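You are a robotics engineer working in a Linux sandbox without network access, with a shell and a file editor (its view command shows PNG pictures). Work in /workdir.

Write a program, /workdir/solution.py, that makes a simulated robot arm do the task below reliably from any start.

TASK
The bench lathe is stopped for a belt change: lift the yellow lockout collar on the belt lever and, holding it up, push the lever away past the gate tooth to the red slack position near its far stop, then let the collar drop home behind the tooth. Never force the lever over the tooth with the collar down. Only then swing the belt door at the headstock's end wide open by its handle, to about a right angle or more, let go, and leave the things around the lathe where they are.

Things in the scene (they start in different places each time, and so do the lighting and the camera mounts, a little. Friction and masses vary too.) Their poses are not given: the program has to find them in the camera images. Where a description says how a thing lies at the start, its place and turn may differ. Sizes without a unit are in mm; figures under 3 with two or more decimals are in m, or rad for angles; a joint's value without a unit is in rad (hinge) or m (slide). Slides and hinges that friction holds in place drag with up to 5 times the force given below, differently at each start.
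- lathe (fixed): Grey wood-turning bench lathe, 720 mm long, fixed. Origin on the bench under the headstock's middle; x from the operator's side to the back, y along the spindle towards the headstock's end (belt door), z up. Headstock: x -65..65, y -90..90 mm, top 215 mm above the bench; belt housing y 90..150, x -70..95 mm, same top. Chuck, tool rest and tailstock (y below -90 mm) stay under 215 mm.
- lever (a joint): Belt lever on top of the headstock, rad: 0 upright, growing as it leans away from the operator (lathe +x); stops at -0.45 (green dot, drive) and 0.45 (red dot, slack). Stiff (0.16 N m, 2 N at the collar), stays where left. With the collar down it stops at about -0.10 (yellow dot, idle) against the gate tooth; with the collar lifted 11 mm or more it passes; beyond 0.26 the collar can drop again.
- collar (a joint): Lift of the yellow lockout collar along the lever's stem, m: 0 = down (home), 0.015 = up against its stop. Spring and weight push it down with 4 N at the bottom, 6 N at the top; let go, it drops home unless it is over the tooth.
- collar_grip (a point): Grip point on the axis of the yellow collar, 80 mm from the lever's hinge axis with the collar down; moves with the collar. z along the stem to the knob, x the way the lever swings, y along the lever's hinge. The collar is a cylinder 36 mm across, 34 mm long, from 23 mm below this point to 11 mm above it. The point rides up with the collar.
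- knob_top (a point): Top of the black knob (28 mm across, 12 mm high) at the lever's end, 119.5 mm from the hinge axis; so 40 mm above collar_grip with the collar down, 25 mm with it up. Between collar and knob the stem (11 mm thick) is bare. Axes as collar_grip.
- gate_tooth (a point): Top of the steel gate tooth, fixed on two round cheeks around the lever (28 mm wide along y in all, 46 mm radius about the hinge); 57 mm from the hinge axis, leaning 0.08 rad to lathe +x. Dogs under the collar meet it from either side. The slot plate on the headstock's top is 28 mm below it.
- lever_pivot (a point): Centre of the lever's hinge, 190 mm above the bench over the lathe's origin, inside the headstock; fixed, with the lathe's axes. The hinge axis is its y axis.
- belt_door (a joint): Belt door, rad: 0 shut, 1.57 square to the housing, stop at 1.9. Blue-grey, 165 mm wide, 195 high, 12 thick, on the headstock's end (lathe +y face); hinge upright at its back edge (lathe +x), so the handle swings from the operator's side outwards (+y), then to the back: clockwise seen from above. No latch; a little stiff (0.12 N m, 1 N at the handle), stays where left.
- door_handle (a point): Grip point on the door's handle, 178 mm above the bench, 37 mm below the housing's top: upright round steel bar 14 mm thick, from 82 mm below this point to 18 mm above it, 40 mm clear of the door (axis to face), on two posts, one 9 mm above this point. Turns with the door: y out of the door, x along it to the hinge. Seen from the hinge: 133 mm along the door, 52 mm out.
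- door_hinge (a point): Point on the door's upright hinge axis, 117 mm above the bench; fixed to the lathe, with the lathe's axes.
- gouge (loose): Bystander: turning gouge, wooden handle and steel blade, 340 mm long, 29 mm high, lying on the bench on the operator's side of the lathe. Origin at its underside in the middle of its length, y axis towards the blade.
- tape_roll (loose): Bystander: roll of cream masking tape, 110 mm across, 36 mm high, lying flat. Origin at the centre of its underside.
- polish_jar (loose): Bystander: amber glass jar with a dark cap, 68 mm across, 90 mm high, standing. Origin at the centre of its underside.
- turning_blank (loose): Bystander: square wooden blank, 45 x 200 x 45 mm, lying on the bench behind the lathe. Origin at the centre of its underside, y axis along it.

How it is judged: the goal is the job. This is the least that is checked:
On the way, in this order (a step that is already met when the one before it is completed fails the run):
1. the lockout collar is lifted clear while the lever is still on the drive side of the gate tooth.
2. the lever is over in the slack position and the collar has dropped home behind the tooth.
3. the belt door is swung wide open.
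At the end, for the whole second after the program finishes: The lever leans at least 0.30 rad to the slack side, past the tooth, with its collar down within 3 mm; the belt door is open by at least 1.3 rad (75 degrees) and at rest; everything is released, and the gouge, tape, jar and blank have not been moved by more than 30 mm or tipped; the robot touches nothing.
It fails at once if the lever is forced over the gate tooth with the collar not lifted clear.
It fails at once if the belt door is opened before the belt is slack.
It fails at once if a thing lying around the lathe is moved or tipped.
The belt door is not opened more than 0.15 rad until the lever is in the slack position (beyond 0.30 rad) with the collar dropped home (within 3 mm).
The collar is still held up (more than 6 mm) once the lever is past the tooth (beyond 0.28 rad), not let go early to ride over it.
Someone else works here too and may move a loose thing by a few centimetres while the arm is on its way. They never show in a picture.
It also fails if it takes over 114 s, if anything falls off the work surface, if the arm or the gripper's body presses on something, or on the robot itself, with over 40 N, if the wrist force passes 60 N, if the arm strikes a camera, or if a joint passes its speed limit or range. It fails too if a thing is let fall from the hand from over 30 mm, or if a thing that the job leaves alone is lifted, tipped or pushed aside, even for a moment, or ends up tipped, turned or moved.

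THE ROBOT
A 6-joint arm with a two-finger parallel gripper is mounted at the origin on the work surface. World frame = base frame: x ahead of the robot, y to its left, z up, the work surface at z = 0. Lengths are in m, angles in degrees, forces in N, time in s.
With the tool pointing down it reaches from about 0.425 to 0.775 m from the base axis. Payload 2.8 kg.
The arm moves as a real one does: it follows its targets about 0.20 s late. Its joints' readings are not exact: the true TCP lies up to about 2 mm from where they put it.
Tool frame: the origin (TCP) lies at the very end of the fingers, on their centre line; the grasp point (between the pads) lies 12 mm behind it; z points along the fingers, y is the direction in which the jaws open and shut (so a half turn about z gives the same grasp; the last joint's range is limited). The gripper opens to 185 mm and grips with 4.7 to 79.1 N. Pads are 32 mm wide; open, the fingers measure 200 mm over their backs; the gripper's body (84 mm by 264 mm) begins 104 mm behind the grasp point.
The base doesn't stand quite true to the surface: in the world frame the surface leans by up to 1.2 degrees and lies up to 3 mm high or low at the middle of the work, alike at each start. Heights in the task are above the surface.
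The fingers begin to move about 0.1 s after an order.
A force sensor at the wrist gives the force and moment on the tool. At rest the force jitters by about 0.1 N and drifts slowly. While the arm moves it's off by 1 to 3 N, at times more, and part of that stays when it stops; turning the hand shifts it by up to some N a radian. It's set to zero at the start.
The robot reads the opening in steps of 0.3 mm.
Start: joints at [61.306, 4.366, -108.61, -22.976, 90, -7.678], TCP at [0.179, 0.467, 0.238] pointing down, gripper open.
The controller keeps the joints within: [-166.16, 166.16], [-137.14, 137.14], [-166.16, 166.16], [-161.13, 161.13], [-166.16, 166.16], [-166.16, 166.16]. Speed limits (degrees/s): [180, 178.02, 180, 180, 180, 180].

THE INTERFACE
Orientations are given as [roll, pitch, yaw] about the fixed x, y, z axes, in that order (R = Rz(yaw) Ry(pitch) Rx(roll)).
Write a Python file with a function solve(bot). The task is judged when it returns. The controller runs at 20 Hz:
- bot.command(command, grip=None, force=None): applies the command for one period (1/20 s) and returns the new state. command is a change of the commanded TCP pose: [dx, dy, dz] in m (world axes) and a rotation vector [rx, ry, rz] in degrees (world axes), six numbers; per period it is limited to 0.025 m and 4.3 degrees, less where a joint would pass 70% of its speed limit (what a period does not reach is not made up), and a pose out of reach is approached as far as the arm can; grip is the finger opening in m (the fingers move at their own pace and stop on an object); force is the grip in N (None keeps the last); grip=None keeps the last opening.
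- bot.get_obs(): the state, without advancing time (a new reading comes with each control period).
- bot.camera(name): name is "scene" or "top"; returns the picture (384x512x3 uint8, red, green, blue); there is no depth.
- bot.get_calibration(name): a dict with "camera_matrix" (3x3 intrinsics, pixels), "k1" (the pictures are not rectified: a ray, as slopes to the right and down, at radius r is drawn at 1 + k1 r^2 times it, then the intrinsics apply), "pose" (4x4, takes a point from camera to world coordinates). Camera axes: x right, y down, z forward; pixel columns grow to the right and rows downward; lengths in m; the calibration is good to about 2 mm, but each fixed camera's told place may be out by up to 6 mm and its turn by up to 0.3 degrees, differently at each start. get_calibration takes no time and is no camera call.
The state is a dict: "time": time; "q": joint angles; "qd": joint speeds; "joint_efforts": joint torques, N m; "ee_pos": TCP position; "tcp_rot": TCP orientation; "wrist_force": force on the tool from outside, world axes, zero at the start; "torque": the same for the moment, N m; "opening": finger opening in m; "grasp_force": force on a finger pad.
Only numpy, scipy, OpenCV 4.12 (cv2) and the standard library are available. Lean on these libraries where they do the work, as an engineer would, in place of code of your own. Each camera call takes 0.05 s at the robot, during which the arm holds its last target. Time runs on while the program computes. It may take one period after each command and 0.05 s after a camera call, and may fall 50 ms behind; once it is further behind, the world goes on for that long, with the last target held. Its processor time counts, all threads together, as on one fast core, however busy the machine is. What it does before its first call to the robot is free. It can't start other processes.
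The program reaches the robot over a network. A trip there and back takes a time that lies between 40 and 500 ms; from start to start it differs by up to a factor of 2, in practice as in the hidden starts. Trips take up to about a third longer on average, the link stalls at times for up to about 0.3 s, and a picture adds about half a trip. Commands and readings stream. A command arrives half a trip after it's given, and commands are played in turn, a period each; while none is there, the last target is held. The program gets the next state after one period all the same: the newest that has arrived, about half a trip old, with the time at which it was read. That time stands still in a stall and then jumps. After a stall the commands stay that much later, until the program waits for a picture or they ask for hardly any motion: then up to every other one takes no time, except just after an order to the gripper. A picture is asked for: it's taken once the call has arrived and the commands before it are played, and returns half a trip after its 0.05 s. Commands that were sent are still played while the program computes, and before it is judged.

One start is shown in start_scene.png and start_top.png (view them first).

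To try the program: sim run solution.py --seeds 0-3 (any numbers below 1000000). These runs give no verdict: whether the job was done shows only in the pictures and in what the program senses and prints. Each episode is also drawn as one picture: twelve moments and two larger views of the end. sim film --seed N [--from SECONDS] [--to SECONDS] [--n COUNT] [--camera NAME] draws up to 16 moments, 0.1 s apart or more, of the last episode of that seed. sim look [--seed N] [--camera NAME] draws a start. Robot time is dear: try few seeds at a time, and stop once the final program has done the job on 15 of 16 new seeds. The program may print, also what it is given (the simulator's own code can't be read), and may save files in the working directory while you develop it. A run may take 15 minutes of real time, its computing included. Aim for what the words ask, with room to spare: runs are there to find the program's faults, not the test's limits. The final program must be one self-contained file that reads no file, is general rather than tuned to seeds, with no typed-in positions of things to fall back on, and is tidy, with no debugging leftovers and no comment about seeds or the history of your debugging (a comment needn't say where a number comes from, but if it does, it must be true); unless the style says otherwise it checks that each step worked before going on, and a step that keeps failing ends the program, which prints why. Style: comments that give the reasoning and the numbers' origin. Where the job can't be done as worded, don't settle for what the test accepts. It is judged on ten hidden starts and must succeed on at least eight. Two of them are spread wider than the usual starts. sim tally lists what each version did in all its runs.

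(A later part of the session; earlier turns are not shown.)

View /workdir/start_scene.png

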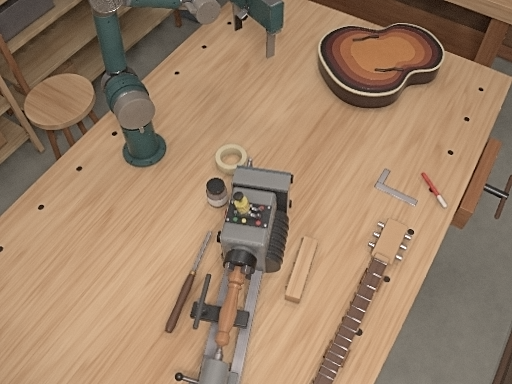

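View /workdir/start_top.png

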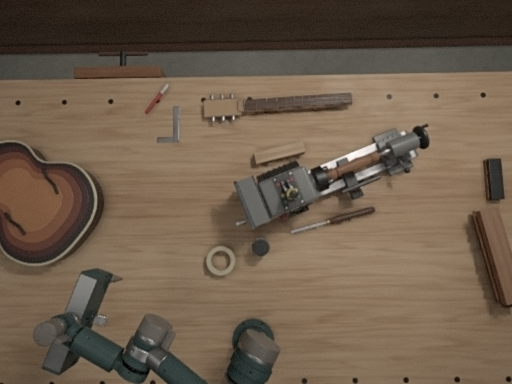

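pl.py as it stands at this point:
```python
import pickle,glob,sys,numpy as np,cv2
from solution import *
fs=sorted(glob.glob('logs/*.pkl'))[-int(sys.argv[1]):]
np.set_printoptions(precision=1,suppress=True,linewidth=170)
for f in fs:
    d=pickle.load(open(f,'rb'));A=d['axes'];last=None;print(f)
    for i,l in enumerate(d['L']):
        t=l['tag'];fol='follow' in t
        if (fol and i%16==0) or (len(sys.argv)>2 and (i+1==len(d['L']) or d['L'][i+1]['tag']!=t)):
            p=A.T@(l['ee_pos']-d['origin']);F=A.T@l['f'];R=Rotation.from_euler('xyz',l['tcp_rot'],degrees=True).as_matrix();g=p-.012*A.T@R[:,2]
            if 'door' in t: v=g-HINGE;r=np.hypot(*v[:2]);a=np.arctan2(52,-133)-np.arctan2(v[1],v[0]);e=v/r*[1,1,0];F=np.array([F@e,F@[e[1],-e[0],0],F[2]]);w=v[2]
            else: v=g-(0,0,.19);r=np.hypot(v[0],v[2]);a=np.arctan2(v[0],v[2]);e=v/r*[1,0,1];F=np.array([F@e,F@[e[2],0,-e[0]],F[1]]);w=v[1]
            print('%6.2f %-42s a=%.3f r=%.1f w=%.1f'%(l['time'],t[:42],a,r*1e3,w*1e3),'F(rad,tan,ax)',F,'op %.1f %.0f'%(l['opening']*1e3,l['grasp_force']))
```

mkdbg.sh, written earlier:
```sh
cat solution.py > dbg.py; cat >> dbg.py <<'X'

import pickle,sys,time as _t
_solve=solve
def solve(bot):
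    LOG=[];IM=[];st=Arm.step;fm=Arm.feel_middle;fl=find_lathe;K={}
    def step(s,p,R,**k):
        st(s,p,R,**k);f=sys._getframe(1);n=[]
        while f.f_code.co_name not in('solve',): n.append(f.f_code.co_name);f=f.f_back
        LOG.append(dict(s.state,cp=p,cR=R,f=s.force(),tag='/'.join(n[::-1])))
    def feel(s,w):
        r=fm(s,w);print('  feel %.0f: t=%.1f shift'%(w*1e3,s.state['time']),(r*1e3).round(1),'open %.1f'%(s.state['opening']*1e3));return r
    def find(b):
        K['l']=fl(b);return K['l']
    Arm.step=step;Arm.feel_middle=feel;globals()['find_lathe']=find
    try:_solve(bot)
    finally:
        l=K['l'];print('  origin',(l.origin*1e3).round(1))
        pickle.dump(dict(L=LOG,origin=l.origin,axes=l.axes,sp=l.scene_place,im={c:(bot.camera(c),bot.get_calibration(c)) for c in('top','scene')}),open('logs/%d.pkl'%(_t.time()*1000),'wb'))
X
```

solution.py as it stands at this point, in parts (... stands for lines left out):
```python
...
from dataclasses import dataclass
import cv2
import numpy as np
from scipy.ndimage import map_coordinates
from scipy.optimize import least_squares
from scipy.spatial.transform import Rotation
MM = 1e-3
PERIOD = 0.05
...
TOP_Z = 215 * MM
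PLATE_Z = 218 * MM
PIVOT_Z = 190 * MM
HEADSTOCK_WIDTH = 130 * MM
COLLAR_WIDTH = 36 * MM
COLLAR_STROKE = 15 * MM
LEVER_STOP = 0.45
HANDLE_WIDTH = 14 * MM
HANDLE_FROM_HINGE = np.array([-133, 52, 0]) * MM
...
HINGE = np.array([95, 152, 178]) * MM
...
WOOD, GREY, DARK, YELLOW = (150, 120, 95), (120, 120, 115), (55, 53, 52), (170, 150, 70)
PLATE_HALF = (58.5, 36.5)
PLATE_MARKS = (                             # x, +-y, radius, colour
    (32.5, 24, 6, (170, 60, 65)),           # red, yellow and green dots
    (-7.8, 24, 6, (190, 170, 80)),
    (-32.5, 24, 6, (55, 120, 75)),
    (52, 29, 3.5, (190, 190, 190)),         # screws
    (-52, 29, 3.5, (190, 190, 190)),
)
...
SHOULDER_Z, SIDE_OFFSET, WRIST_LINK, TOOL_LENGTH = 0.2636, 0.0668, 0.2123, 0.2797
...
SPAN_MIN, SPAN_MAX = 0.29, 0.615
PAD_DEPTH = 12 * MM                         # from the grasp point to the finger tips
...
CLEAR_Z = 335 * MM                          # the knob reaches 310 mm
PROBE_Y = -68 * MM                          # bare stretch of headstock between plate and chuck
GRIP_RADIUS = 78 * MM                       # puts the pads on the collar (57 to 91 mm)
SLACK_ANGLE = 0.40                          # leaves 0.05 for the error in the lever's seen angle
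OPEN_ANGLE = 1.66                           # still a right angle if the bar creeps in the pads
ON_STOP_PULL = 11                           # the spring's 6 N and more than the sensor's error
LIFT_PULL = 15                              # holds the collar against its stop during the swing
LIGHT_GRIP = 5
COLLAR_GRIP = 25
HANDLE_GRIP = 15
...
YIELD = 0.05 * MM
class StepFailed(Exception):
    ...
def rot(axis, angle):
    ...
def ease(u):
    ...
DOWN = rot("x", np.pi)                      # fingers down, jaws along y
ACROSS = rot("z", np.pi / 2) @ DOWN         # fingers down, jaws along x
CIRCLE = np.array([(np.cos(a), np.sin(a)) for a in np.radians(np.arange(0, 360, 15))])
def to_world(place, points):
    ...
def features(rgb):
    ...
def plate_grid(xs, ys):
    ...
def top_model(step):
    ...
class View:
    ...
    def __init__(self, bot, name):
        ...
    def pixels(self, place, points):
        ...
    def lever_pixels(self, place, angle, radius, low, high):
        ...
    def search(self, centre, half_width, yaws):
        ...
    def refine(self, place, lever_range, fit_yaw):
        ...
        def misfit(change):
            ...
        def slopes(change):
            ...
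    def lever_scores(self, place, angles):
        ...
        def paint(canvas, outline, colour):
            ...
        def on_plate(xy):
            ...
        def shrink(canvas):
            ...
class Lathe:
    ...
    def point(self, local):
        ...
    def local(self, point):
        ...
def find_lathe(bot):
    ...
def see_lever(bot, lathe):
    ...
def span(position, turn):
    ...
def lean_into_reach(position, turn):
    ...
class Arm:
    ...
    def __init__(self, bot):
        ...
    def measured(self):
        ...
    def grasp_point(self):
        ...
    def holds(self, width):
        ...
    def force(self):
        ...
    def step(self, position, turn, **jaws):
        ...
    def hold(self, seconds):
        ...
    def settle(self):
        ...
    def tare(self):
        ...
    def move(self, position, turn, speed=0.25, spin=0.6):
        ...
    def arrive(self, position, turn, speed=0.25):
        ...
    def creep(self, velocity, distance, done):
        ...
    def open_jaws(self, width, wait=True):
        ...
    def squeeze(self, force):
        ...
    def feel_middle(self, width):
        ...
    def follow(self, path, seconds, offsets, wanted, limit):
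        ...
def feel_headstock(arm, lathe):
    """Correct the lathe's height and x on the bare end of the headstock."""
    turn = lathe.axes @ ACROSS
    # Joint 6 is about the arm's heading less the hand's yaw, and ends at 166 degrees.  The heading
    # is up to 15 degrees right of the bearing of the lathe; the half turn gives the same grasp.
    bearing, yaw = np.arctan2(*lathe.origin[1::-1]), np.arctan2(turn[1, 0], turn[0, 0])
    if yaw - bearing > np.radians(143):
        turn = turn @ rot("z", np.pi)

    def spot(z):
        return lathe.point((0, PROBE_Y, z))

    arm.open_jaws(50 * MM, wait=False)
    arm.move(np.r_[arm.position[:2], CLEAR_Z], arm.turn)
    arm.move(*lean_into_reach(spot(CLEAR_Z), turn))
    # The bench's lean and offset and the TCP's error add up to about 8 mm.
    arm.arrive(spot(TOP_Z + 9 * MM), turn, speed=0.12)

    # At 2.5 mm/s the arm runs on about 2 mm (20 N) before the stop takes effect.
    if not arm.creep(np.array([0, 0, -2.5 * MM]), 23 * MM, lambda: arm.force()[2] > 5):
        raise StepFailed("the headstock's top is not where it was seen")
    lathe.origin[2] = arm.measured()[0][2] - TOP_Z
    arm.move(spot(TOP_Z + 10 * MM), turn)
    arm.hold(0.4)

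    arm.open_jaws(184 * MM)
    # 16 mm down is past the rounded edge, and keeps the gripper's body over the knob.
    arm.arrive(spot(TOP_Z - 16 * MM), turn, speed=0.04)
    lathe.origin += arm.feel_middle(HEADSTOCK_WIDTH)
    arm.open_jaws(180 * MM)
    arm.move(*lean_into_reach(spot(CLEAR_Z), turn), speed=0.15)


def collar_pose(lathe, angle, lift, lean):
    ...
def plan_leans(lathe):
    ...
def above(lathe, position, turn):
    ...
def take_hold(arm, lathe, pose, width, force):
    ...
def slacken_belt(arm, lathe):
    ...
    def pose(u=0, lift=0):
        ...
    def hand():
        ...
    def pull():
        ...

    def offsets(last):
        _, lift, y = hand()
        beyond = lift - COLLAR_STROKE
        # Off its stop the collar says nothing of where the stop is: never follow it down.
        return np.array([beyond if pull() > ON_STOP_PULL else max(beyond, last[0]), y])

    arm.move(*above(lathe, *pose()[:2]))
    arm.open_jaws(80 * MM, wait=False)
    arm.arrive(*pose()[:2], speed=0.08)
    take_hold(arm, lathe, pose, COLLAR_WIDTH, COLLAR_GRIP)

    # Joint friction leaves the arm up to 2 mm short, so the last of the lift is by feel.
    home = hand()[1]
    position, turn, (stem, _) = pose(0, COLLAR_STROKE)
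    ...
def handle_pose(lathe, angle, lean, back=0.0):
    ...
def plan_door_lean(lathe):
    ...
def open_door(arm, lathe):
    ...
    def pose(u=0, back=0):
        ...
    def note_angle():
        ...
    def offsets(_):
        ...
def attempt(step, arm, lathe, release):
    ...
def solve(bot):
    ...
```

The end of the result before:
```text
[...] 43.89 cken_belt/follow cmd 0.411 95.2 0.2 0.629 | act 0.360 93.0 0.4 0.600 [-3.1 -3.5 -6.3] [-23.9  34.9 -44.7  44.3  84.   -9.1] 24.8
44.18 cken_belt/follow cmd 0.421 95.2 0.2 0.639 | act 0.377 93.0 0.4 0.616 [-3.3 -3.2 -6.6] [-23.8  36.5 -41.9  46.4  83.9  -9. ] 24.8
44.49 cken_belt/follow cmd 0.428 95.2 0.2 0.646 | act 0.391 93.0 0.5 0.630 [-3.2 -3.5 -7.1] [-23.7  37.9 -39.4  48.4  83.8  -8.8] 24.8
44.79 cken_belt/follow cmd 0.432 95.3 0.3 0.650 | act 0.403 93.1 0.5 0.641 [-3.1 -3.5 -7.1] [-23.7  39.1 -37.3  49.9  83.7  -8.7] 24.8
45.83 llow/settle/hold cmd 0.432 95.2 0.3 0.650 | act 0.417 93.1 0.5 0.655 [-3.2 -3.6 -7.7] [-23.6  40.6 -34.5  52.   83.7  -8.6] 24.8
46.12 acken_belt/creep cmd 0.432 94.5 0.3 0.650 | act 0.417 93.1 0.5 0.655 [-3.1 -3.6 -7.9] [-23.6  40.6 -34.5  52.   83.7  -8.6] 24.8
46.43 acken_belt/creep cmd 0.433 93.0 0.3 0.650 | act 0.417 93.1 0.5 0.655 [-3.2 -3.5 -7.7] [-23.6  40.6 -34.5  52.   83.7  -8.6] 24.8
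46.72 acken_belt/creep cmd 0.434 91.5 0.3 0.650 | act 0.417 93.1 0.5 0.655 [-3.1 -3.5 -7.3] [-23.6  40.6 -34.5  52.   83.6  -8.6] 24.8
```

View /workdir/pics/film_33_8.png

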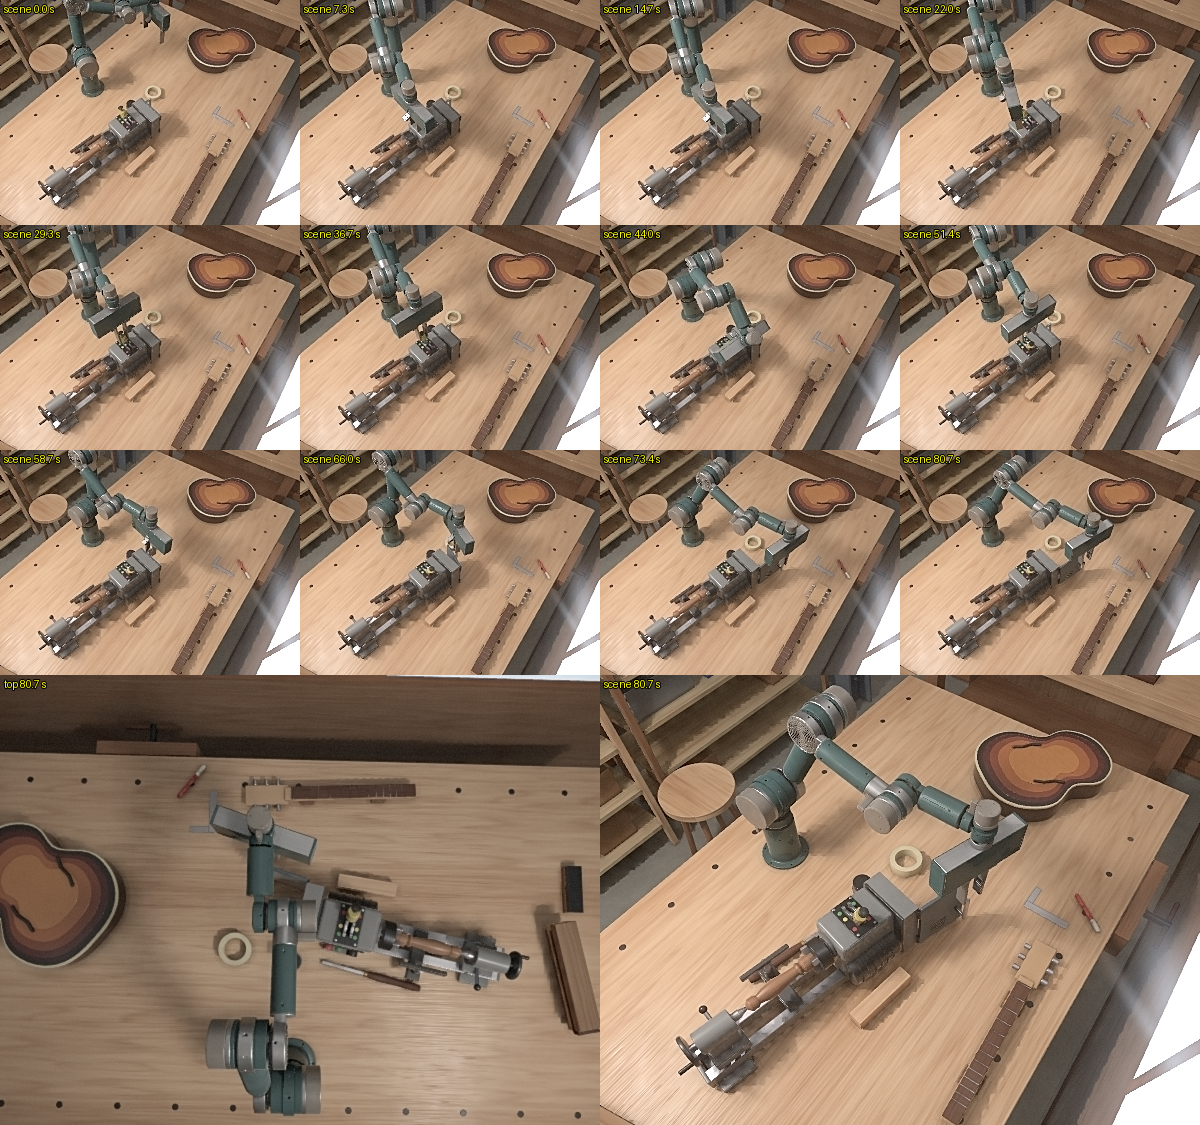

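```bash
cd /workdir; python3 - <<'E'
s=open('solution.py').read()
a=s.index("        beyond = lift - COLLAR_STROKE");b=s.index("\n    arm.move(*above(lathe, *pose()[:2]))")
s=s[:a]+'''        if pull() > ON_STOP_PULL:
            return np.array([lift - COLLAR_STROKE, y])
        # Off its stop the collar is never followed down; the path edges up until it is back on.
        return np.array([last[0] + 0.3 * MM, y])
'''+s[b:]
open('solution.py','w').write(s)
E
sh mkdbg.sh; sed 's/0.29, 0.615/0.29, 0.52/; s/np.radians(143)/np.radians(100)/' dbg.py > far.py;  sed 's/np.radians(143)/np.radians(100)/' dbg.py > flip.py; sim run far.py --seeds 19; sim run flip.py --seeds 22; python3 pl.py 2
```

```text
seed 19: ran (79.69 s, 1.05 s of it while the program computed)
  peaks (forces smoothed over 0.04 s; joint_speed as a share of its limit): {'wrist_N': 32.57, 'joint_speed': 0.34}
  printed:
    lathe at [ 0.614 -0.066], lever at -0.45 rad
      feel 130: t=17.9 shift [-2.4  0.2 -0. ] open 134.5
      feel 36: t=25.5 shift [-0.7 -9.1  0. ] open 50.9
    collar lifted 15.2 mm
    lever at 0.43 rad, collar lowered 11.8 mm
    lever seen at 0.45 rad
      feel 14: t=58.5 shift [-0.6  0.  -0. ] open 14.4
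    door at 1.66 rad
    done: belt slack, door open
      origin [609.9 -74.5  -3. ]
seed 19 drawn, picture: /workdir/pics/film_34_19.png
1 run
seed 22: ran (80.46 s, 1.13 s of it while the program computed)
  peaks (forces smoothed over 0.04 s; joint_speed as a share of its limit): {'wrist_N': 39.87, 'joint_speed': 0.34}
  printed:
    lathe at [ 0.553 -0.191], lever at -0.43 rad
      feel 130: t=19.7 shift [4.8 1.7 0. ] open 138.8
      feel 36: t=27.2 shift [ 1.  -2.9  0. ] open 40.2
    collar lifted 15.2 mm
    lever at 0.42 rad, collar lowered 11.9 mm
    lever seen at 0.45 rad
      feel 14: t=59.8 shift [-2.5 -0.9 -0. ] open 19.0
    door at 1.66 rad
    done: belt slack, door open
      origin [ 556.4 -193.1   -4.7]
seed 22 drawn, picture: /workdir/pics/film_35_22.png
1 run
logs/1799224221794.pkl
 31.47 attempt/slacken_belt/follow                a=-0.449 r=92.9 w=-0.3 F(rad,tan,ax) [-11.6   4.3  -4.7] op 35.6 25
 32.26 attempt/slacken_belt/follow                a=-0.454 r=92.8 w=-0.3 F(rad,tan,ax) [-9.2  1.  -2.4] op 35.6 25
 33.07 attempt/slacken_belt/follow                a=-0.431 r=92.9 w=-0.5 F(rad,tan,ax) [-13.8  -5.    2. ] op 35.6 25
 33.87 attempt/slacken_belt/follow                a=-0.384 r=92.9 w=-0.4 F(rad,tan,ax) [-19.6  -7.8  -0.3] op 35.6 25
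 34.66 attempt/slacken_belt/follow                a=-0.323 r=92.9 w=-0.4 F(rad,tan,ax) [-19.9  -8.1  -0.9] op 35.6 25
 35.47 attempt/slacken_belt/follow                a=-0.261 r=93.1 w=-0.3 F(rad,tan,ax) [-31.7  -8.3  -2.3] op 35.6 25
 36.27 attempt/slacken_belt/follow                a=-0.166 r=93.2 w=-0.4 F(rad,tan,ax) [-24.1  -7.9  -1.6] op 35.6 25
 37.07 attempt/slacken_belt/follow                a=-0.082 r=93.2 w=-0.3 F(rad,tan,ax) [-22.9  -7.9  -1.9] op 35.6 25
 37.85 attempt/slacken_belt/follow                a=0.005 r=93.3 w=-0.3 F(rad,tan,ax) [-23.2  -7.1  -1.6] op 35.6 25
 38.65 attempt/slacken_belt/follow                a=0.092 r=93.4 w=-0.3 F(rad,tan,ax) [-23.1  -7.5  -1.5] op 35.6 25
 39.47 attempt/slacken_belt/follow                a=0.177 r=93.4 w=-0.3 F(rad,tan,ax) [-22.9  -7.   -1.4] op 35.6 25
 40.27 attempt/slacken_belt/follow                a=0.252 r=93.5 w=-0.2 F(rad,tan,ax) [-23.3  -6.7  -1.2] op 35.6 25
 41.07 attempt/slacken_belt/follow                a=0.316 r=93.5 w=-0.2 F(rad,tan,ax) [-23.6  -6.6  -1.2] op 35.6 25
 41.87 attempt/slacken_belt/follow                a=0.364 r=93.5 w=-0.1 F(rad,tan,ax) [-24.   -6.8  -1.3] op 35.6 25
 42.65 attempt/slacken_belt/follow                a=0.393 r=93.6 w=-0.1 F(rad,tan,ax) [-23.9  -6.8  -1.2] op 35.6 25
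 62.26 attempt/open_door/follow                   a=0.001 r=142.9 w=0.2 F(rad,tan,ax) [ 4.4 -0.1  2.3] op 13.7 15
 63.07 attempt/open_door/follow                   a=0.013 r=142.9 w=0.4 F(rad,tan,ax) [  1.8  -1.2 -11.8] op 13.7 15
 63.87 attempt/open_door/follow                   a=0.108 r=142.9 w=0.6 F(rad,tan,ax) [ 2.1 -3.5 -8.3] op 13.7 15
 64.66 attempt/open_door/follow                   a=0.207 r=142.9 w=0.7 F(rad,tan,ax) [ 1.5 -3.8 -5.8] op 13.7 15
 65.45 attempt/open_door/follow                   a=0.326 r=142.9 w=0.9 F(rad,tan,ax) [-3.3 -3.2  5. ] op 13.7 15
 66.26 attempt/open_door/follow                   a=0.474 r=142.9 w=1.1 F(rad,tan,ax) [-2.9 -3.4  3.2] op 13.7 15
 67.06 attempt/open_door/follow                   a=0.632 r=142.8 w=1.3 F(rad,tan,ax) [-2.9 -3.4  1.7] op 13.7 15
 67.87 attempt/open_door/follow                   a=0.799 r=142.7 w=1.5 F(rad,tan,ax) [-2.8 -3.2  0.8] op 13.7 15
 68.67 attempt/open_door/follow                   a=0.967 r=142.7 w=1.7 F(rad,tan,ax) [-3.2 -2.7 -5.6] op 13.7 15
 69.46 attempt/open_door/follow                   a=1.125 r=142.6 w=1.6 F(rad,tan,ax) [-3.4 -2.2 -5. ] op 13.7 15
 70.27 attempt/open_door/follow                   a=1.277 r=142.5 w=1.6 F(rad,tan,ax) [-4.2 -2.  -5.7] op 13.7 15
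 71.07 attempt/open_door/follow                   a=1.410 r=142.5 w=1.5 F(rad,tan,ax) [-4.1 -2.  -6. ] op 13.7 15
 71.69 attempt/open_door/follow                   a=1.499 r=142.4 w=1.4 F(rad,tan,ax) [-4.3 -1.6 -7.1] op 13.7 15
 72.67 attempt/open_door/follow                   a=1.590 r=142.4 w=1.3 F(rad,tan,ax) [-3.8 -1.6 -7.8] op 13.7 15
 74.16 attempt/open_door/follow/settle/hold       a=1.658 r=142.4 w=1.2 F(rad,tan,ax) [-6.2 -1.1 -7.1] op 13.7 15
logs/1799224272861.pkl
 34.54 attempt/slacken_belt/follow                a=-0.418 r=92.5 w=-0.3 F(rad,tan,ax) [-14.5   6.7 -12.6] op 35.6 25
 35.34 attempt/slacken_belt/follow                a=-0.419 r=92.5 w=-0.6 F(rad,tan,ax) [-9.4  0.6  0.4] op 35.6 25
 36.15 attempt/slacken_belt/follow                a=-0.381 r=92.7 w=-0.4 F(rad,tan,ax) [-19.5  -5.   -5.2] op 35.6 25
 36.95 attempt/slacken_belt/follow                a=-0.321 r=92.7 w=-0.4 F(rad,tan,ax) [-18.6  -6.6  -2.5] op 35.6 25
 37.74 attempt/slacken_belt/follow                a=-0.255 r=92.9 w=-0.4 F(rad,tan,ax) [-20.   -7.2  -2. ] op 35.6 25
 38.54 attempt/slacken_belt/follow                a=-0.178 r=92.9 w=-0.4 F(rad,tan,ax) [-21.   -7.3  -2. ] op 35.6 25
 39.35 attempt/slacken_belt/follow                a=-0.093 r=93.1 w=-0.4 F(rad,tan,ax) [-21.8  -6.7  -1.3] op 35.6 25
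 40.15 attempt/slacken_belt/follow                a=-0.005 r=93.2 w=-0.4 F(rad,tan,ax) [-21.6  -7.   -0.8] op 35.6 25
 40.95 attempt/slacken_belt/follow                a=0.084 r=93.3 w=-0.3 F(rad,tan,ax) [-21.8  -6.6  -0. ] op 35.6 25
 41.73 attempt/slacken_belt/follow                a=0.168 r=93.4 w=-0.2 F(rad,tan,ax) [-22.   -6.7  -0.2] op 35.6 25
 42.54 attempt/slacken_belt/follow                a=0.248 r=93.5 w=-0.2 F(rad,tan,ax) [-22.2  -6.8   0.6] op 35.6 25
 43.33 attempt/slacken_belt/follow                a=0.315 r=93.6 w=-0.1 F(rad,tan,ax) [-22.8  -6.5   0.7] op 35.6 25
 44.13 attempt/slacken_belt/follow                a=0.370 r=93.7 w=-0.1 F(rad,tan,ax) [-23.   -6.2   1. ] op 35.6 25
 44.95 attempt/slacken_belt/follow                a=0.408 r=93.7 w=-0.0 F(rad,tan,ax) [-23.1  -6.5   1.4] op 35.6 25
 63.31 attempt/open_door/follow                   a=0.000 r=142.9 w=0.4 F(rad,tan,ax) [-0.2 -0.6 -4. ] op 13.7 15
 64.11 attempt/open_door/follow                   a=0.031 r=143.0 w=0.5 F(rad,tan,ax) [ -9.   -1.4 -10.3] op 13.7 15
 64.91 attempt/open_door/follow                   a=0.096 r=143.1 w=0.7 F(rad,tan,ax) [-20.1  -1.5 -16.1] op 13.7 15
 65.71 attempt/open_door/follow                   a=0.191 r=143.2 w=1.0 F(rad,tan,ax) [-27.6  -0.9 -28.6] op 13.7 15
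 66.51 attempt/open_door/follow                   a=0.321 r=143.1 w=1.2 F(rad,tan,ax) [-2.3 -2.  -4.7] op 13.7 15
 67.30 attempt/open_door/follow                   a=0.473 r=143.2 w=1.4 F(rad,tan,ax) [ 6.8 -2.9  5.1] op 13.7 15
 68.11 attempt/open_door/follow                   a=0.628 r=143.4 w=1.7 F(rad,tan,ax) [ 3.5 -2.   1.2] op 13.7 15
 68.91 attempt/open_door/follow                   a=0.791 r=143.5 w=2.0 F(rad,tan,ax) [ 1.8 -2.4 -1.1] op 13.7 15
 69.71 attempt/open_door/follow                   a=0.958 r=143.6 w=2.2 F(rad,tan,ax) [ 1.6 -2.4 -2.1] op 13.7 15
 70.51 attempt/open_door/follow                   a=1.119 r=143.7 w=2.4 F(rad,tan,ax) [ 0.9 -2.4 -3.2] op 13.7 15
 71.30 attempt/open_door/follow                   a=1.248 r=143.8 w=2.5 F(rad,tan,ax) [ 0.5 -2.5 -3.3] op 13.7 15
 72.10 attempt/open_door/follow                   a=1.385 r=143.9 w=2.5 F(rad,tan,ax) [ 0.4 -2.5 -4.6] op 13.7 15
 72.91 attempt/open_door/follow                   a=1.501 r=143.9 w=2.6 F(rad,tan,ax) [-2.  -3.1 -5.5] op 13.7 15
 73.70 attempt/open_door/follow                   a=1.587 r=144.0 w=2.5 F(rad,tan,ax) [-8.  -3.  -5.2] op 13.7 15
 74.51 attempt/open_door/follow                   a=1.642 r=144.0 w=2.5 F(rad,tan,ax) [-7.6 -2.9 -5. ] op 13.7 15
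```

View /workdir/pics/film_34_19.png

```bash
cd /workdir; sed -n '1,75p;235,560p' solution.py
```

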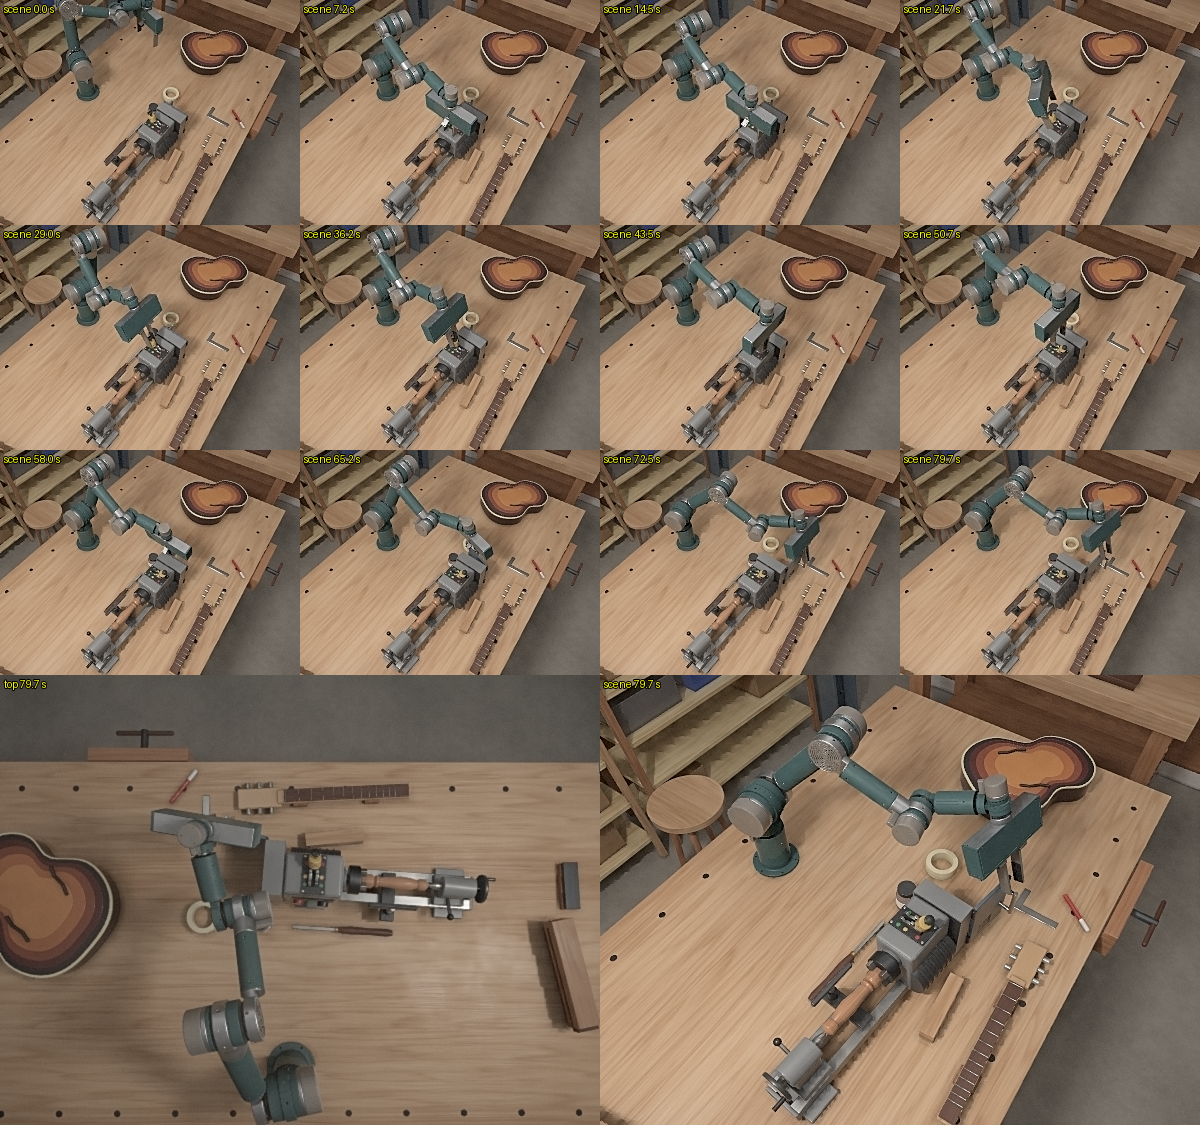

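```text
"""Slacken the lathe's belt (collar up, lever over, collar down), then open the belt door.

The cameras give the lathe's heading well, but its place only to about 10 mm, and the arm is
stiff (10 to 17 N/mm, measured), so the place is finished by touch.  The lever and the door are
then led along their arcs, with a slow force loop taking up the last millimetre or two.
The fingers never go below 160 mm, well over the loose things (90 mm at most).

Units: m, rad, N, s.  Sizes are from the task's description unless a comment says otherwise.
"""
from dataclasses import dataclass

import cv2
import numpy as np
from scipy.ndimage import map_coordinates
from scipy.optimize import least_squares
from scipy.spatial.transform import Rotation

MM = 1e-3
PERIOD = 0.05

# ---- The lathe, in its own frame ----
TOP_Z = 215 * MM
PLATE_Z = 218 * MM
PIVOT_Z = 190 * MM
HEADSTOCK_WIDTH = 130 * MM
COLLAR_WIDTH = 36 * MM
COLLAR_STROKE = 15 * MM
LEVER_STOP = 0.45
HANDLE_WIDTH = 14 * MM
HANDLE_FROM_HINGE = np.array([-133, 52, 0]) * MM
# The hinge, at the height of the handle's grip point.  Its y is the handle's (204 mm, measured
# in rectified pictures) less the 52 mm that the handle stands out.
HINGE = np.array([95, 152, 178]) * MM

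# ---- Its looks, in mm and RGB, measured in rectified pictures ----
WOOD, GREY, DARK, YELLOW = (150, 120, 95), (120, 120, 115), (55, 53, 52), (170, 150, 70)
PLATE_HALF = (58.5, 36.5)
PLATE_MARKS = (                             # x, +-y, radius, colour
    (32.5, 24, 6, (170, 60, 65)),           # red, yellow and green dots
    (-7.8, 24, 6, (190, 170, 80)),
    (-32.5, 24, 6, (55, 120, 75)),
    (52, 29, 3.5, (190, 190, 190)),         # screws
    (-52, 29, 3.5, (190, 190, 190)),
)

# ---- The arm: link lengths fitted to logged joint angles and TCP positions ----
SHOULDER_Z, SIDE_OFFSET, WRIST_LINK, TOOL_LENGTH = 0.2636, 0.0668, 0.2123, 0.2797
# Allowed distance from shoulder to joint 4.  With links of 364 and 278 mm this keeps the elbow
# between 128 degrees (folded) and 33 degrees (0 is stretched out and singular).
SPAN_MIN, SPAN_MAX = 0.29, 0.615
PAD_DEPTH = 12 * MM                         # from the grasp point to the finger tips

# ---- Choices ----
CLEAR_Z = 335 * MM                          # the knob reaches 310 mm
PROBE_Y = -68 * MM                          # bare stretch of headstock between plate and chuck
GRIP_RADIUS = 78 * MM                       # puts the pads on the collar (57 to 91 mm)
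SLACK_ANGLE = 0.40                          # leaves 0.05 for the error in the lever's seen angle
OPEN_ANGLE = 1.66                           # still a right angle if the bar creeps in the pads
ON_STOP_PULL = 11                           # the spring's 6 N and more than the sensor's error
LIFT_PULL = 15                              # holds the collar against its stop during the swing
LIGHT_GRIP = 5
COLLAR_GRIP = 25
HANDLE_GRIP = 15
# How far the hand yields to a force, m/N.  On the move, 1 mm of error builds up about 18 N/s
# (measured), so the loop's time constant is 1.1 s: stable with the link's delay of up to 1 s.
YIELD = 0.05 * MM


class StepFailed(Exception):
    """A step did not work; the text says why."""


def rot(axis, angle):
    return Rotation.from_euler(axis, angle).as_matrix()

        return (point - self.origin) @ self.axes


def find_lathe(bot):
    """The lathe from the top camera (the scene camera gets glare); the lever from both."""
    drive_side = (-LEVER_STOP, -0.10)
    for _ in range(3):
        top = View(bot, "top")
        # Searched: 0.3 m to each side of the middle of the arm's reach, facing the robot +-64 deg.
        score, place = top.search((0.6, 0), 0.3, np.radians(np.arange(-64, 65, 4)))
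        if score > 0.5:                     # true matches score about 0.7
            break
    else:
        raise StepFailed(f"no lathe in the top picture (best match {score:.2f})")
    place = top.refine(place, drive_side, fit_yaw=True)
    scene = View(bot, "scene")
    _, scene_place = scene.search(place[:2], 25 * MM, [place[2]])
    scene_place = scene.refine(scene_place, drive_side, fit_yaw=False)
    angles = np.linspace(*drive_side, 36)
    scores = top.lever_scores(place, angles) + scene.lever_scores(scene_place, angles)
    return Lathe(np.r_[place[:2], 0], rot("z", place[2]), scene_place, angles[scores.argmax()])


def see_lever(bot, lathe):
    """The lever's angle from the scene camera alone (the arm hides it from the top one)."""
    angles = np.linspace(-LEVER_STOP, LEVER_STOP, 46)
    return angles[View(bot, "scene").lever_scores(lathe.scene_place, angles).argmax()]


# ======================================== Moving ========================================

def span(position, turn):
    """Distance from the shoulder to joint 4 at a TCP pose: how far the elbow has to open."""
    wrist = position - TOOL_LENGTH * turn[:, 2]
    heading = np.arctan2(wrist[1], wrist[0]) - np.arcsin(SIDE_OFFSET / np.hypot(*wrist[:2]))
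    side = np.array([-np.sin(heading), np.cos(heading), 0])
    link = np.cross(turn[:, 2], side)
    joint4 = wrist - WRIST_LINK * link / np.linalg.norm(link)
    return np.linalg.norm(joint4 - SIDE_OFFSET * side - (0, 0, SHOULDER_Z))


def lean_into_reach(position, turn):
    """For a pose in free air: lean the hand back towards the base as far as the reach needs."""
    side = np.cross((0, 0, 1), position) / np.hypot(*position[:2])
    for lean in np.arange(0, 0.6, 0.02):
        leaned = Rotation.from_rotvec(-lean * side).as_matrix() @ turn
        if span(position, leaned) <= SPAN_MAX:
            return position, leaned
    raise StepFailed("the lathe is out of reach")


class Arm:
    """Turns absolute poses into the controller's increments, and waits out the link's delay."""

    def __init__(self, bot):
        self.bot = bot
        self.state = bot.get_obs()
        self.position, self.turn = self.measured()
        self.force_zero = np.zeros(3)

    def measured(self):
        turn = Rotation.from_euler("xyz", self.state["tcp_rot"], degrees=True).as_matrix()
        return np.array(self.state["ee_pos"]), turn

    def grasp_point(self):
        position, turn = self.measured()
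        return position - PAD_DEPTH * turn[:, 2]

    def holds(self, width):
        return abs(self.state["opening"] - width) < 3 * MM and self.state["grasp_force"] > 2

    def force(self):
        return self.state["wrist_force"] - self.force_zero

    def step(self, position, turn, **jaws):
        spin = Rotation.from_matrix(turn @ self.turn.T).as_rotvec(degrees=True)
        self.state = self.bot.command(np.r_[position - self.position, spin], **jaws)
        self.position, self.turn = position, turn

    def hold(self, seconds):
        """Stand still; returns the mean force meanwhile."""
        forces = []
        for _ in range(round(seconds / PERIOD)):
            self.step(self.position, self.turn)
            forces.append(self.force())
        return np.mean(forces, axis=0)

    def settle(self):
        """Wait until the readings show the arm at rest after the last command."""
        self.bot.camera("top")              # returns only once all commands have been played
        since = self.bot.get_obs()["time"]
        for _ in range(30):
            self.hold(PERIOD)
            # 0.3 s covers the arm's 0.2 s of lag; the readings' own clock is proof against stalls.
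            if self.state["time"] - since > 0.3 and np.abs(self.state["qd"]).max() < 0.7:
                return

    def tare(self):
        """Zero the force; the sensor shifts with every move and turn."""
        self.force_zero = self.force_zero + self.hold(0.2)

    def move(self, position, turn, speed=0.25, spin=0.6):
        """Straight, eased move at a mean speed; does not wait for the arm."""
        start, start_turn = self.position, self.turn
        swing = Rotation.from_matrix(turn @ start_turn.T).as_rotvec()
        seconds = max(np.linalg.norm(position - start) / speed, np.linalg.norm(swing) / spin, 0.3)
        for u in ease(np.linspace(0, 1, int(seconds / PERIOD) + 1)[1:]):
            self.step(start + u * (position - start),
                      Rotation.from_rotvec(u * swing).as_matrix() @ start_turn)

    def arrive(self, position, turn, speed=0.25):
        """Move through free air and make sure of getting there: the controller drops whatever
        part of a command a joint is too slow for, so the target is re-read from the arm."""
        for _ in range(3):
            self.move(position, turn, speed)
            self.settle()
            actual, actual_turn = self.measured()
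            askew = Rotation.from_matrix(actual_turn @ turn.T).magnitude()
            if np.linalg.norm(actual - position) < 1.5 * MM and askew < 0.01:
                self.tare()
                return
            if np.linalg.norm(self.force()) > 15:
                raise StepFailed("the hand ran into something")
            self.position, self.turn = actual, actual_turn
        raise StepFailed("the arm does not reach its target")

    def creep(self, velocity, distance, done):
        """Move slowly until done(); False if that has not happened within `distance`."""
        for _ in range(int(distance / np.linalg.norm(velocity) / PERIOD)):
            if done():
                return True
            self.step(self.position + velocity * PERIOD, self.turn)
        return False

    def open_jaws(self, width, wait=True):
        self.step(self.position, self.turn, grip=width)
        if not wait:
            return
        for _ in range(60):
            self.hold(PERIOD)
            if abs(self.state["opening"] - width) < 2 * MM:
                return
        raise StepFailed("the jaws do not open")

    def squeeze(self, force):
        """Close until the pads have pressed with `force` for 0.3 s; returns the wrist force."""
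        self.step(self.position, self.turn, grip=0.0, force=force)
        pressing = 0
        for _ in range(70):
            self.hold(PERIOD)
            pressing = pressing + 1 if self.state["grasp_force"] > 0.7 * force else 0
            if pressing >= 6:
                return self.hold(0.15)
        raise StepFailed("the jaws closed on nothing")

    def feel_middle(self, width):
        """How far the middle of a fixed thing of known width lies from the TCP's target.

        The jaws are coupled, so they stop when the first pad touches: the spare opening is twice
        the offset, and the wrist force tells the side.  Unlike a touch with the arm, this can't
        overshoot however slow the link is.
        """
        jaw_axis = self.turn[:, 1]
        push = self.squeeze(LIGHT_GRIP) @ jaw_axis
        spare = self.state["opening"] - width
        if not -3 * MM < spare < 36 * MM:
            raise StepFailed(f"felt {self.state['opening'] / MM:.0f} mm between the jaws, "
                             f"expected {width / MM:.0f} mm")
        give = (self.measured()[0] - self.position) @ jaw_axis
        return jaw_axis * (give + np.sign(push) * max(spare, 0) / 2)

    def follow(self, path, seconds, offsets, wanted, limit):
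        """Lead a gripped part along path(u) -> (position, turn, two axes), u from 0 to 1.

        The part can't give way along the two axes, and the moving arm works off any error there
        with ever more force.  So the path is shifted to where the part really runs, as told by
        offsets(last estimate), and a little further to get the `wanted` forces.
        A force above `limit` ends the move early.
        """
        position, _, axes = path(0)
        shift = axes @ (self.position - position)
        for u in ease(np.linspace(0, 1, int(seconds / PERIOD) + 1)[1:]):
            position, turn, axes = path(u)
            shift += (offsets(shift) - shift) * PERIOD / 0.4
            self.step(position + (shift + YIELD * (axes @ self.force() - wanted)) @ axes, turn)
            if np.linalg.norm(self.force()) > limit:
                break
        self.settle()


# ======================================== The job ========================================

def feel_headstock(arm, lathe):
    """Correct the lathe's height and x on the bare end of the headstock."""
    turn = lathe.axes @ ACROSS
    # Joint 6 is about the arm's heading less the hand's yaw, and ends at 166 degrees.  The heading
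    # is up to 15 degrees right of the bearing of the lathe; the half turn gives the same grasp.
    bearing, yaw = np.arctan2(*lathe.origin[1::-1]), np.arctan2(turn[1, 0], turn[0, 0])
    if yaw - bearing > np.radians(143):
        turn = turn @ rot("z", np.pi)

    def spot(z):
        return lathe.point((0, PROBE_Y, z))

    arm.open_jaws(50 * MM, wait=False)
    arm.move(np.r_[arm.position[:2], CLEAR_Z], arm.turn)
    arm.move(*lean_into_reach(spot(CLEAR_Z), turn))
    # The bench's lean and offset and the TCP's error add up to about 8 mm.
    arm.arrive(spot(TOP_Z + 9 * MM), turn, speed=0.12)

    # At 2.5 mm/s the arm runs on about 2 mm (20 N) before the stop takes effect.
    if not arm.creep(np.array([0, 0, -2.5 * MM]), 23 * MM, lambda: arm.force()[2] > 5):
        raise StepFailed("the headstock's top is not where it was seen")
    lathe.origin[2] = arm.measured()[0][2] - TOP_Z
    arm.move(spot(TOP_Z + 10 * MM), turn)
    arm.hold(0.4)

    arm.open_jaws(184 * MM)
    # 16 mm down is past the rounded edge, and keeps the gripper's body over the knob.
    arm.arrive(spot(TOP_Z - 16 * MM), turn, speed=0.04)
    lathe.origin += arm.feel_middle(HEADSTOCK_WIDTH)
    arm.open_jaws(180 * MM)
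    arm.move(*lean_into_reach(spot(CLEAR_Z), turn), speed=0.15)


def collar_pose(lathe, angle, lift, lean):
    """TCP pose on the collar, jaws along the hinge, the hand leaning as the lever would at
    `lean`; and the directions in which the collar can't give way (stem and hinge)."""
    stem = lathe.axes @ rot("y", angle)[:, 2]
    turn = lathe.axes @ rot("y", lean) @ DOWN
    grasp = lathe.point((0, 0, PIVOT_Z)) + (GRIP_RADIUS + lift) * stem
    return grasp + PAD_DEPTH * turn[:, 2], turn, np.array([stem, lathe.axes[:, 1]])


def plan_leans(lathe):
    """The hand's lean at the start and at the end of the lever's swing.

    It should turn as much as the lever, so that the pads don't twist on the collar, but need not
    be in line with it: a fixed difference brings a near or a far lathe within reach.
    """
    leans = np.arange(-0.9, 0.9, 0.01)
    lowest = min(a for a in leans if span(*collar_pose(lathe, lathe.lever, 0, a)[:2]) > SPAN_MIN)
    reached = [a for a in leans
               if span(*collar_pose(lathe, SLACK_ANGLE, COLLAR_STROKE, a)[:2]) < SPAN_MAX]
    if not reached:
        raise StepFailed("the slack position is out of reach")
    first = max(lowest, lathe.lever + min(0, reached[-1] - SLACK_ANGLE))
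    return first, min(reached[-1], first + SLACK_ANGLE - lathe.lever)


def above(lathe, position, turn):
    """The pose at a safe height over `position`."""
    return lean_into_reach(np.r_[position[:2], lathe.origin[2] + CLEAR_Z], turn)


def take_hold(arm, lathe, pose, width, force):
    """Feel where the part is between the jaws, correct the lathe's place by that, and grip."""
    lathe.origin += arm.feel_middle(width)
    arm.open_jaws(arm.state["opening"] + 10 * MM)
    arm.arrive(*pose()[:2])
    arm.squeeze(force)
    if not arm.holds(width):
        raise StepFailed(f"gripped {arm.state['opening'] / MM:.0f} mm, expected {width / MM:.0f} mm")


def slacken_belt(arm, lathe):
    """Lift the collar, carry the lever over the tooth, and set the collar down behind it."""
    start = lathe.lever
    first_lean, last_lean = plan_leans(lathe)

    def pose(u=0, lift=0):
        return collar_pose(lathe, start + u * (SLACK_ANGLE - start), lift,
                           first_lean + u * (last_lean - first_lean))

    def hand():
        """The grasp point's angle about the hinge, its lift, and its y."""
        x, y, z = lathe.local(arm.grasp_point()) - (0, 0, PIVOT_Z)
        return np.arctan2(x, z), np.hypot(x, z) - GRIP_RADIUS, y

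    def pull():
        return -arm.force() @ lathe.axes @ rot("y", hand()[0])[:, 2]

    def offsets(last):
        _, lift, y = hand()
        if pull() > ON_STOP_PULL:
            return np.array([lift - COLLAR_STROKE, y])
        # Off its stop the collar is never followed down; the path edges up until it is back on.
        return np.array([last[0] + 0.3 * MM, y])

    arm.move(*above(lathe, *pose()[:2]))
    arm.open_jaws(80 * MM, wait=False)
    arm.arrive(*pose()[:2], speed=0.08)
    take_hold(arm, lathe, pose, COLLAR_WIDTH, COLLAR_GRIP)

    # Joint friction leaves the arm up to 2 mm short, so the last of the lift is by feel.
    home = hand()[1]
    position, turn, (stem, _) = pose(0, COLLAR_STROKE)
    arm.move(position, turn, speed=0.012)
    arm.settle()
    on_stop = arm.creep(1.5 * MM * stem, 9 * MM, lambda: pull() > ON_STOP_PULL)
    lift = hand()[1] - home
    print(f"collar lifted {lift / MM:.1f} mm")
    if not (on_stop and lift > 13 * MM and arm.holds(COLLAR_WIDTH)):    # 11 mm clears the tooth
        raise StepFailed("the collar did not lift clear")

    # The lever drags with up to 10 N, and the pull comes on top of that.
    arm.follow(lambda u: pose(u, COLLAR_STROKE), 2 + 11 * (SLACK_ANGLE - start),
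               offsets, (-LIFT_PULL, 0), limit=42)
    lathe.lever, top, _ = hand()
    if not arm.holds(COLLAR_WIDTH):
        raise StepFailed("the collar slipped out of the jaws")
    if lathe.lever < 0.34:
        raise StepFailed(f"the lever stuck at {lathe.lever:.2f} rad")

    # On the tooth the collar could sink 4 mm at most, so 9 mm shows that it is behind it.  The
    # arm runs on by about 3 mm, and the spring does the rest when the jaws open.
    stem = lathe.axes @ rot("y", lathe.lever)[:, 2]
    arm.creep(-5 * MM * stem, 27 * MM, lambda: top - hand()[1] > 9 * MM or pull() < -8)
    arm.settle()
    lathe.lever, lift, _ = hand()
    print(f"lever at {lathe.lever:.2f} rad, collar lowered {(top - lift) / MM:.1f} mm")
    if top - lift < 8 * MM:
        raise StepFailed("the collar did not come down behind the tooth")
    arm.open_jaws(70 * MM)
    arm.move(*above(lathe, lathe.origin, lathe.axes @ DOWN), speed=0.08)
```

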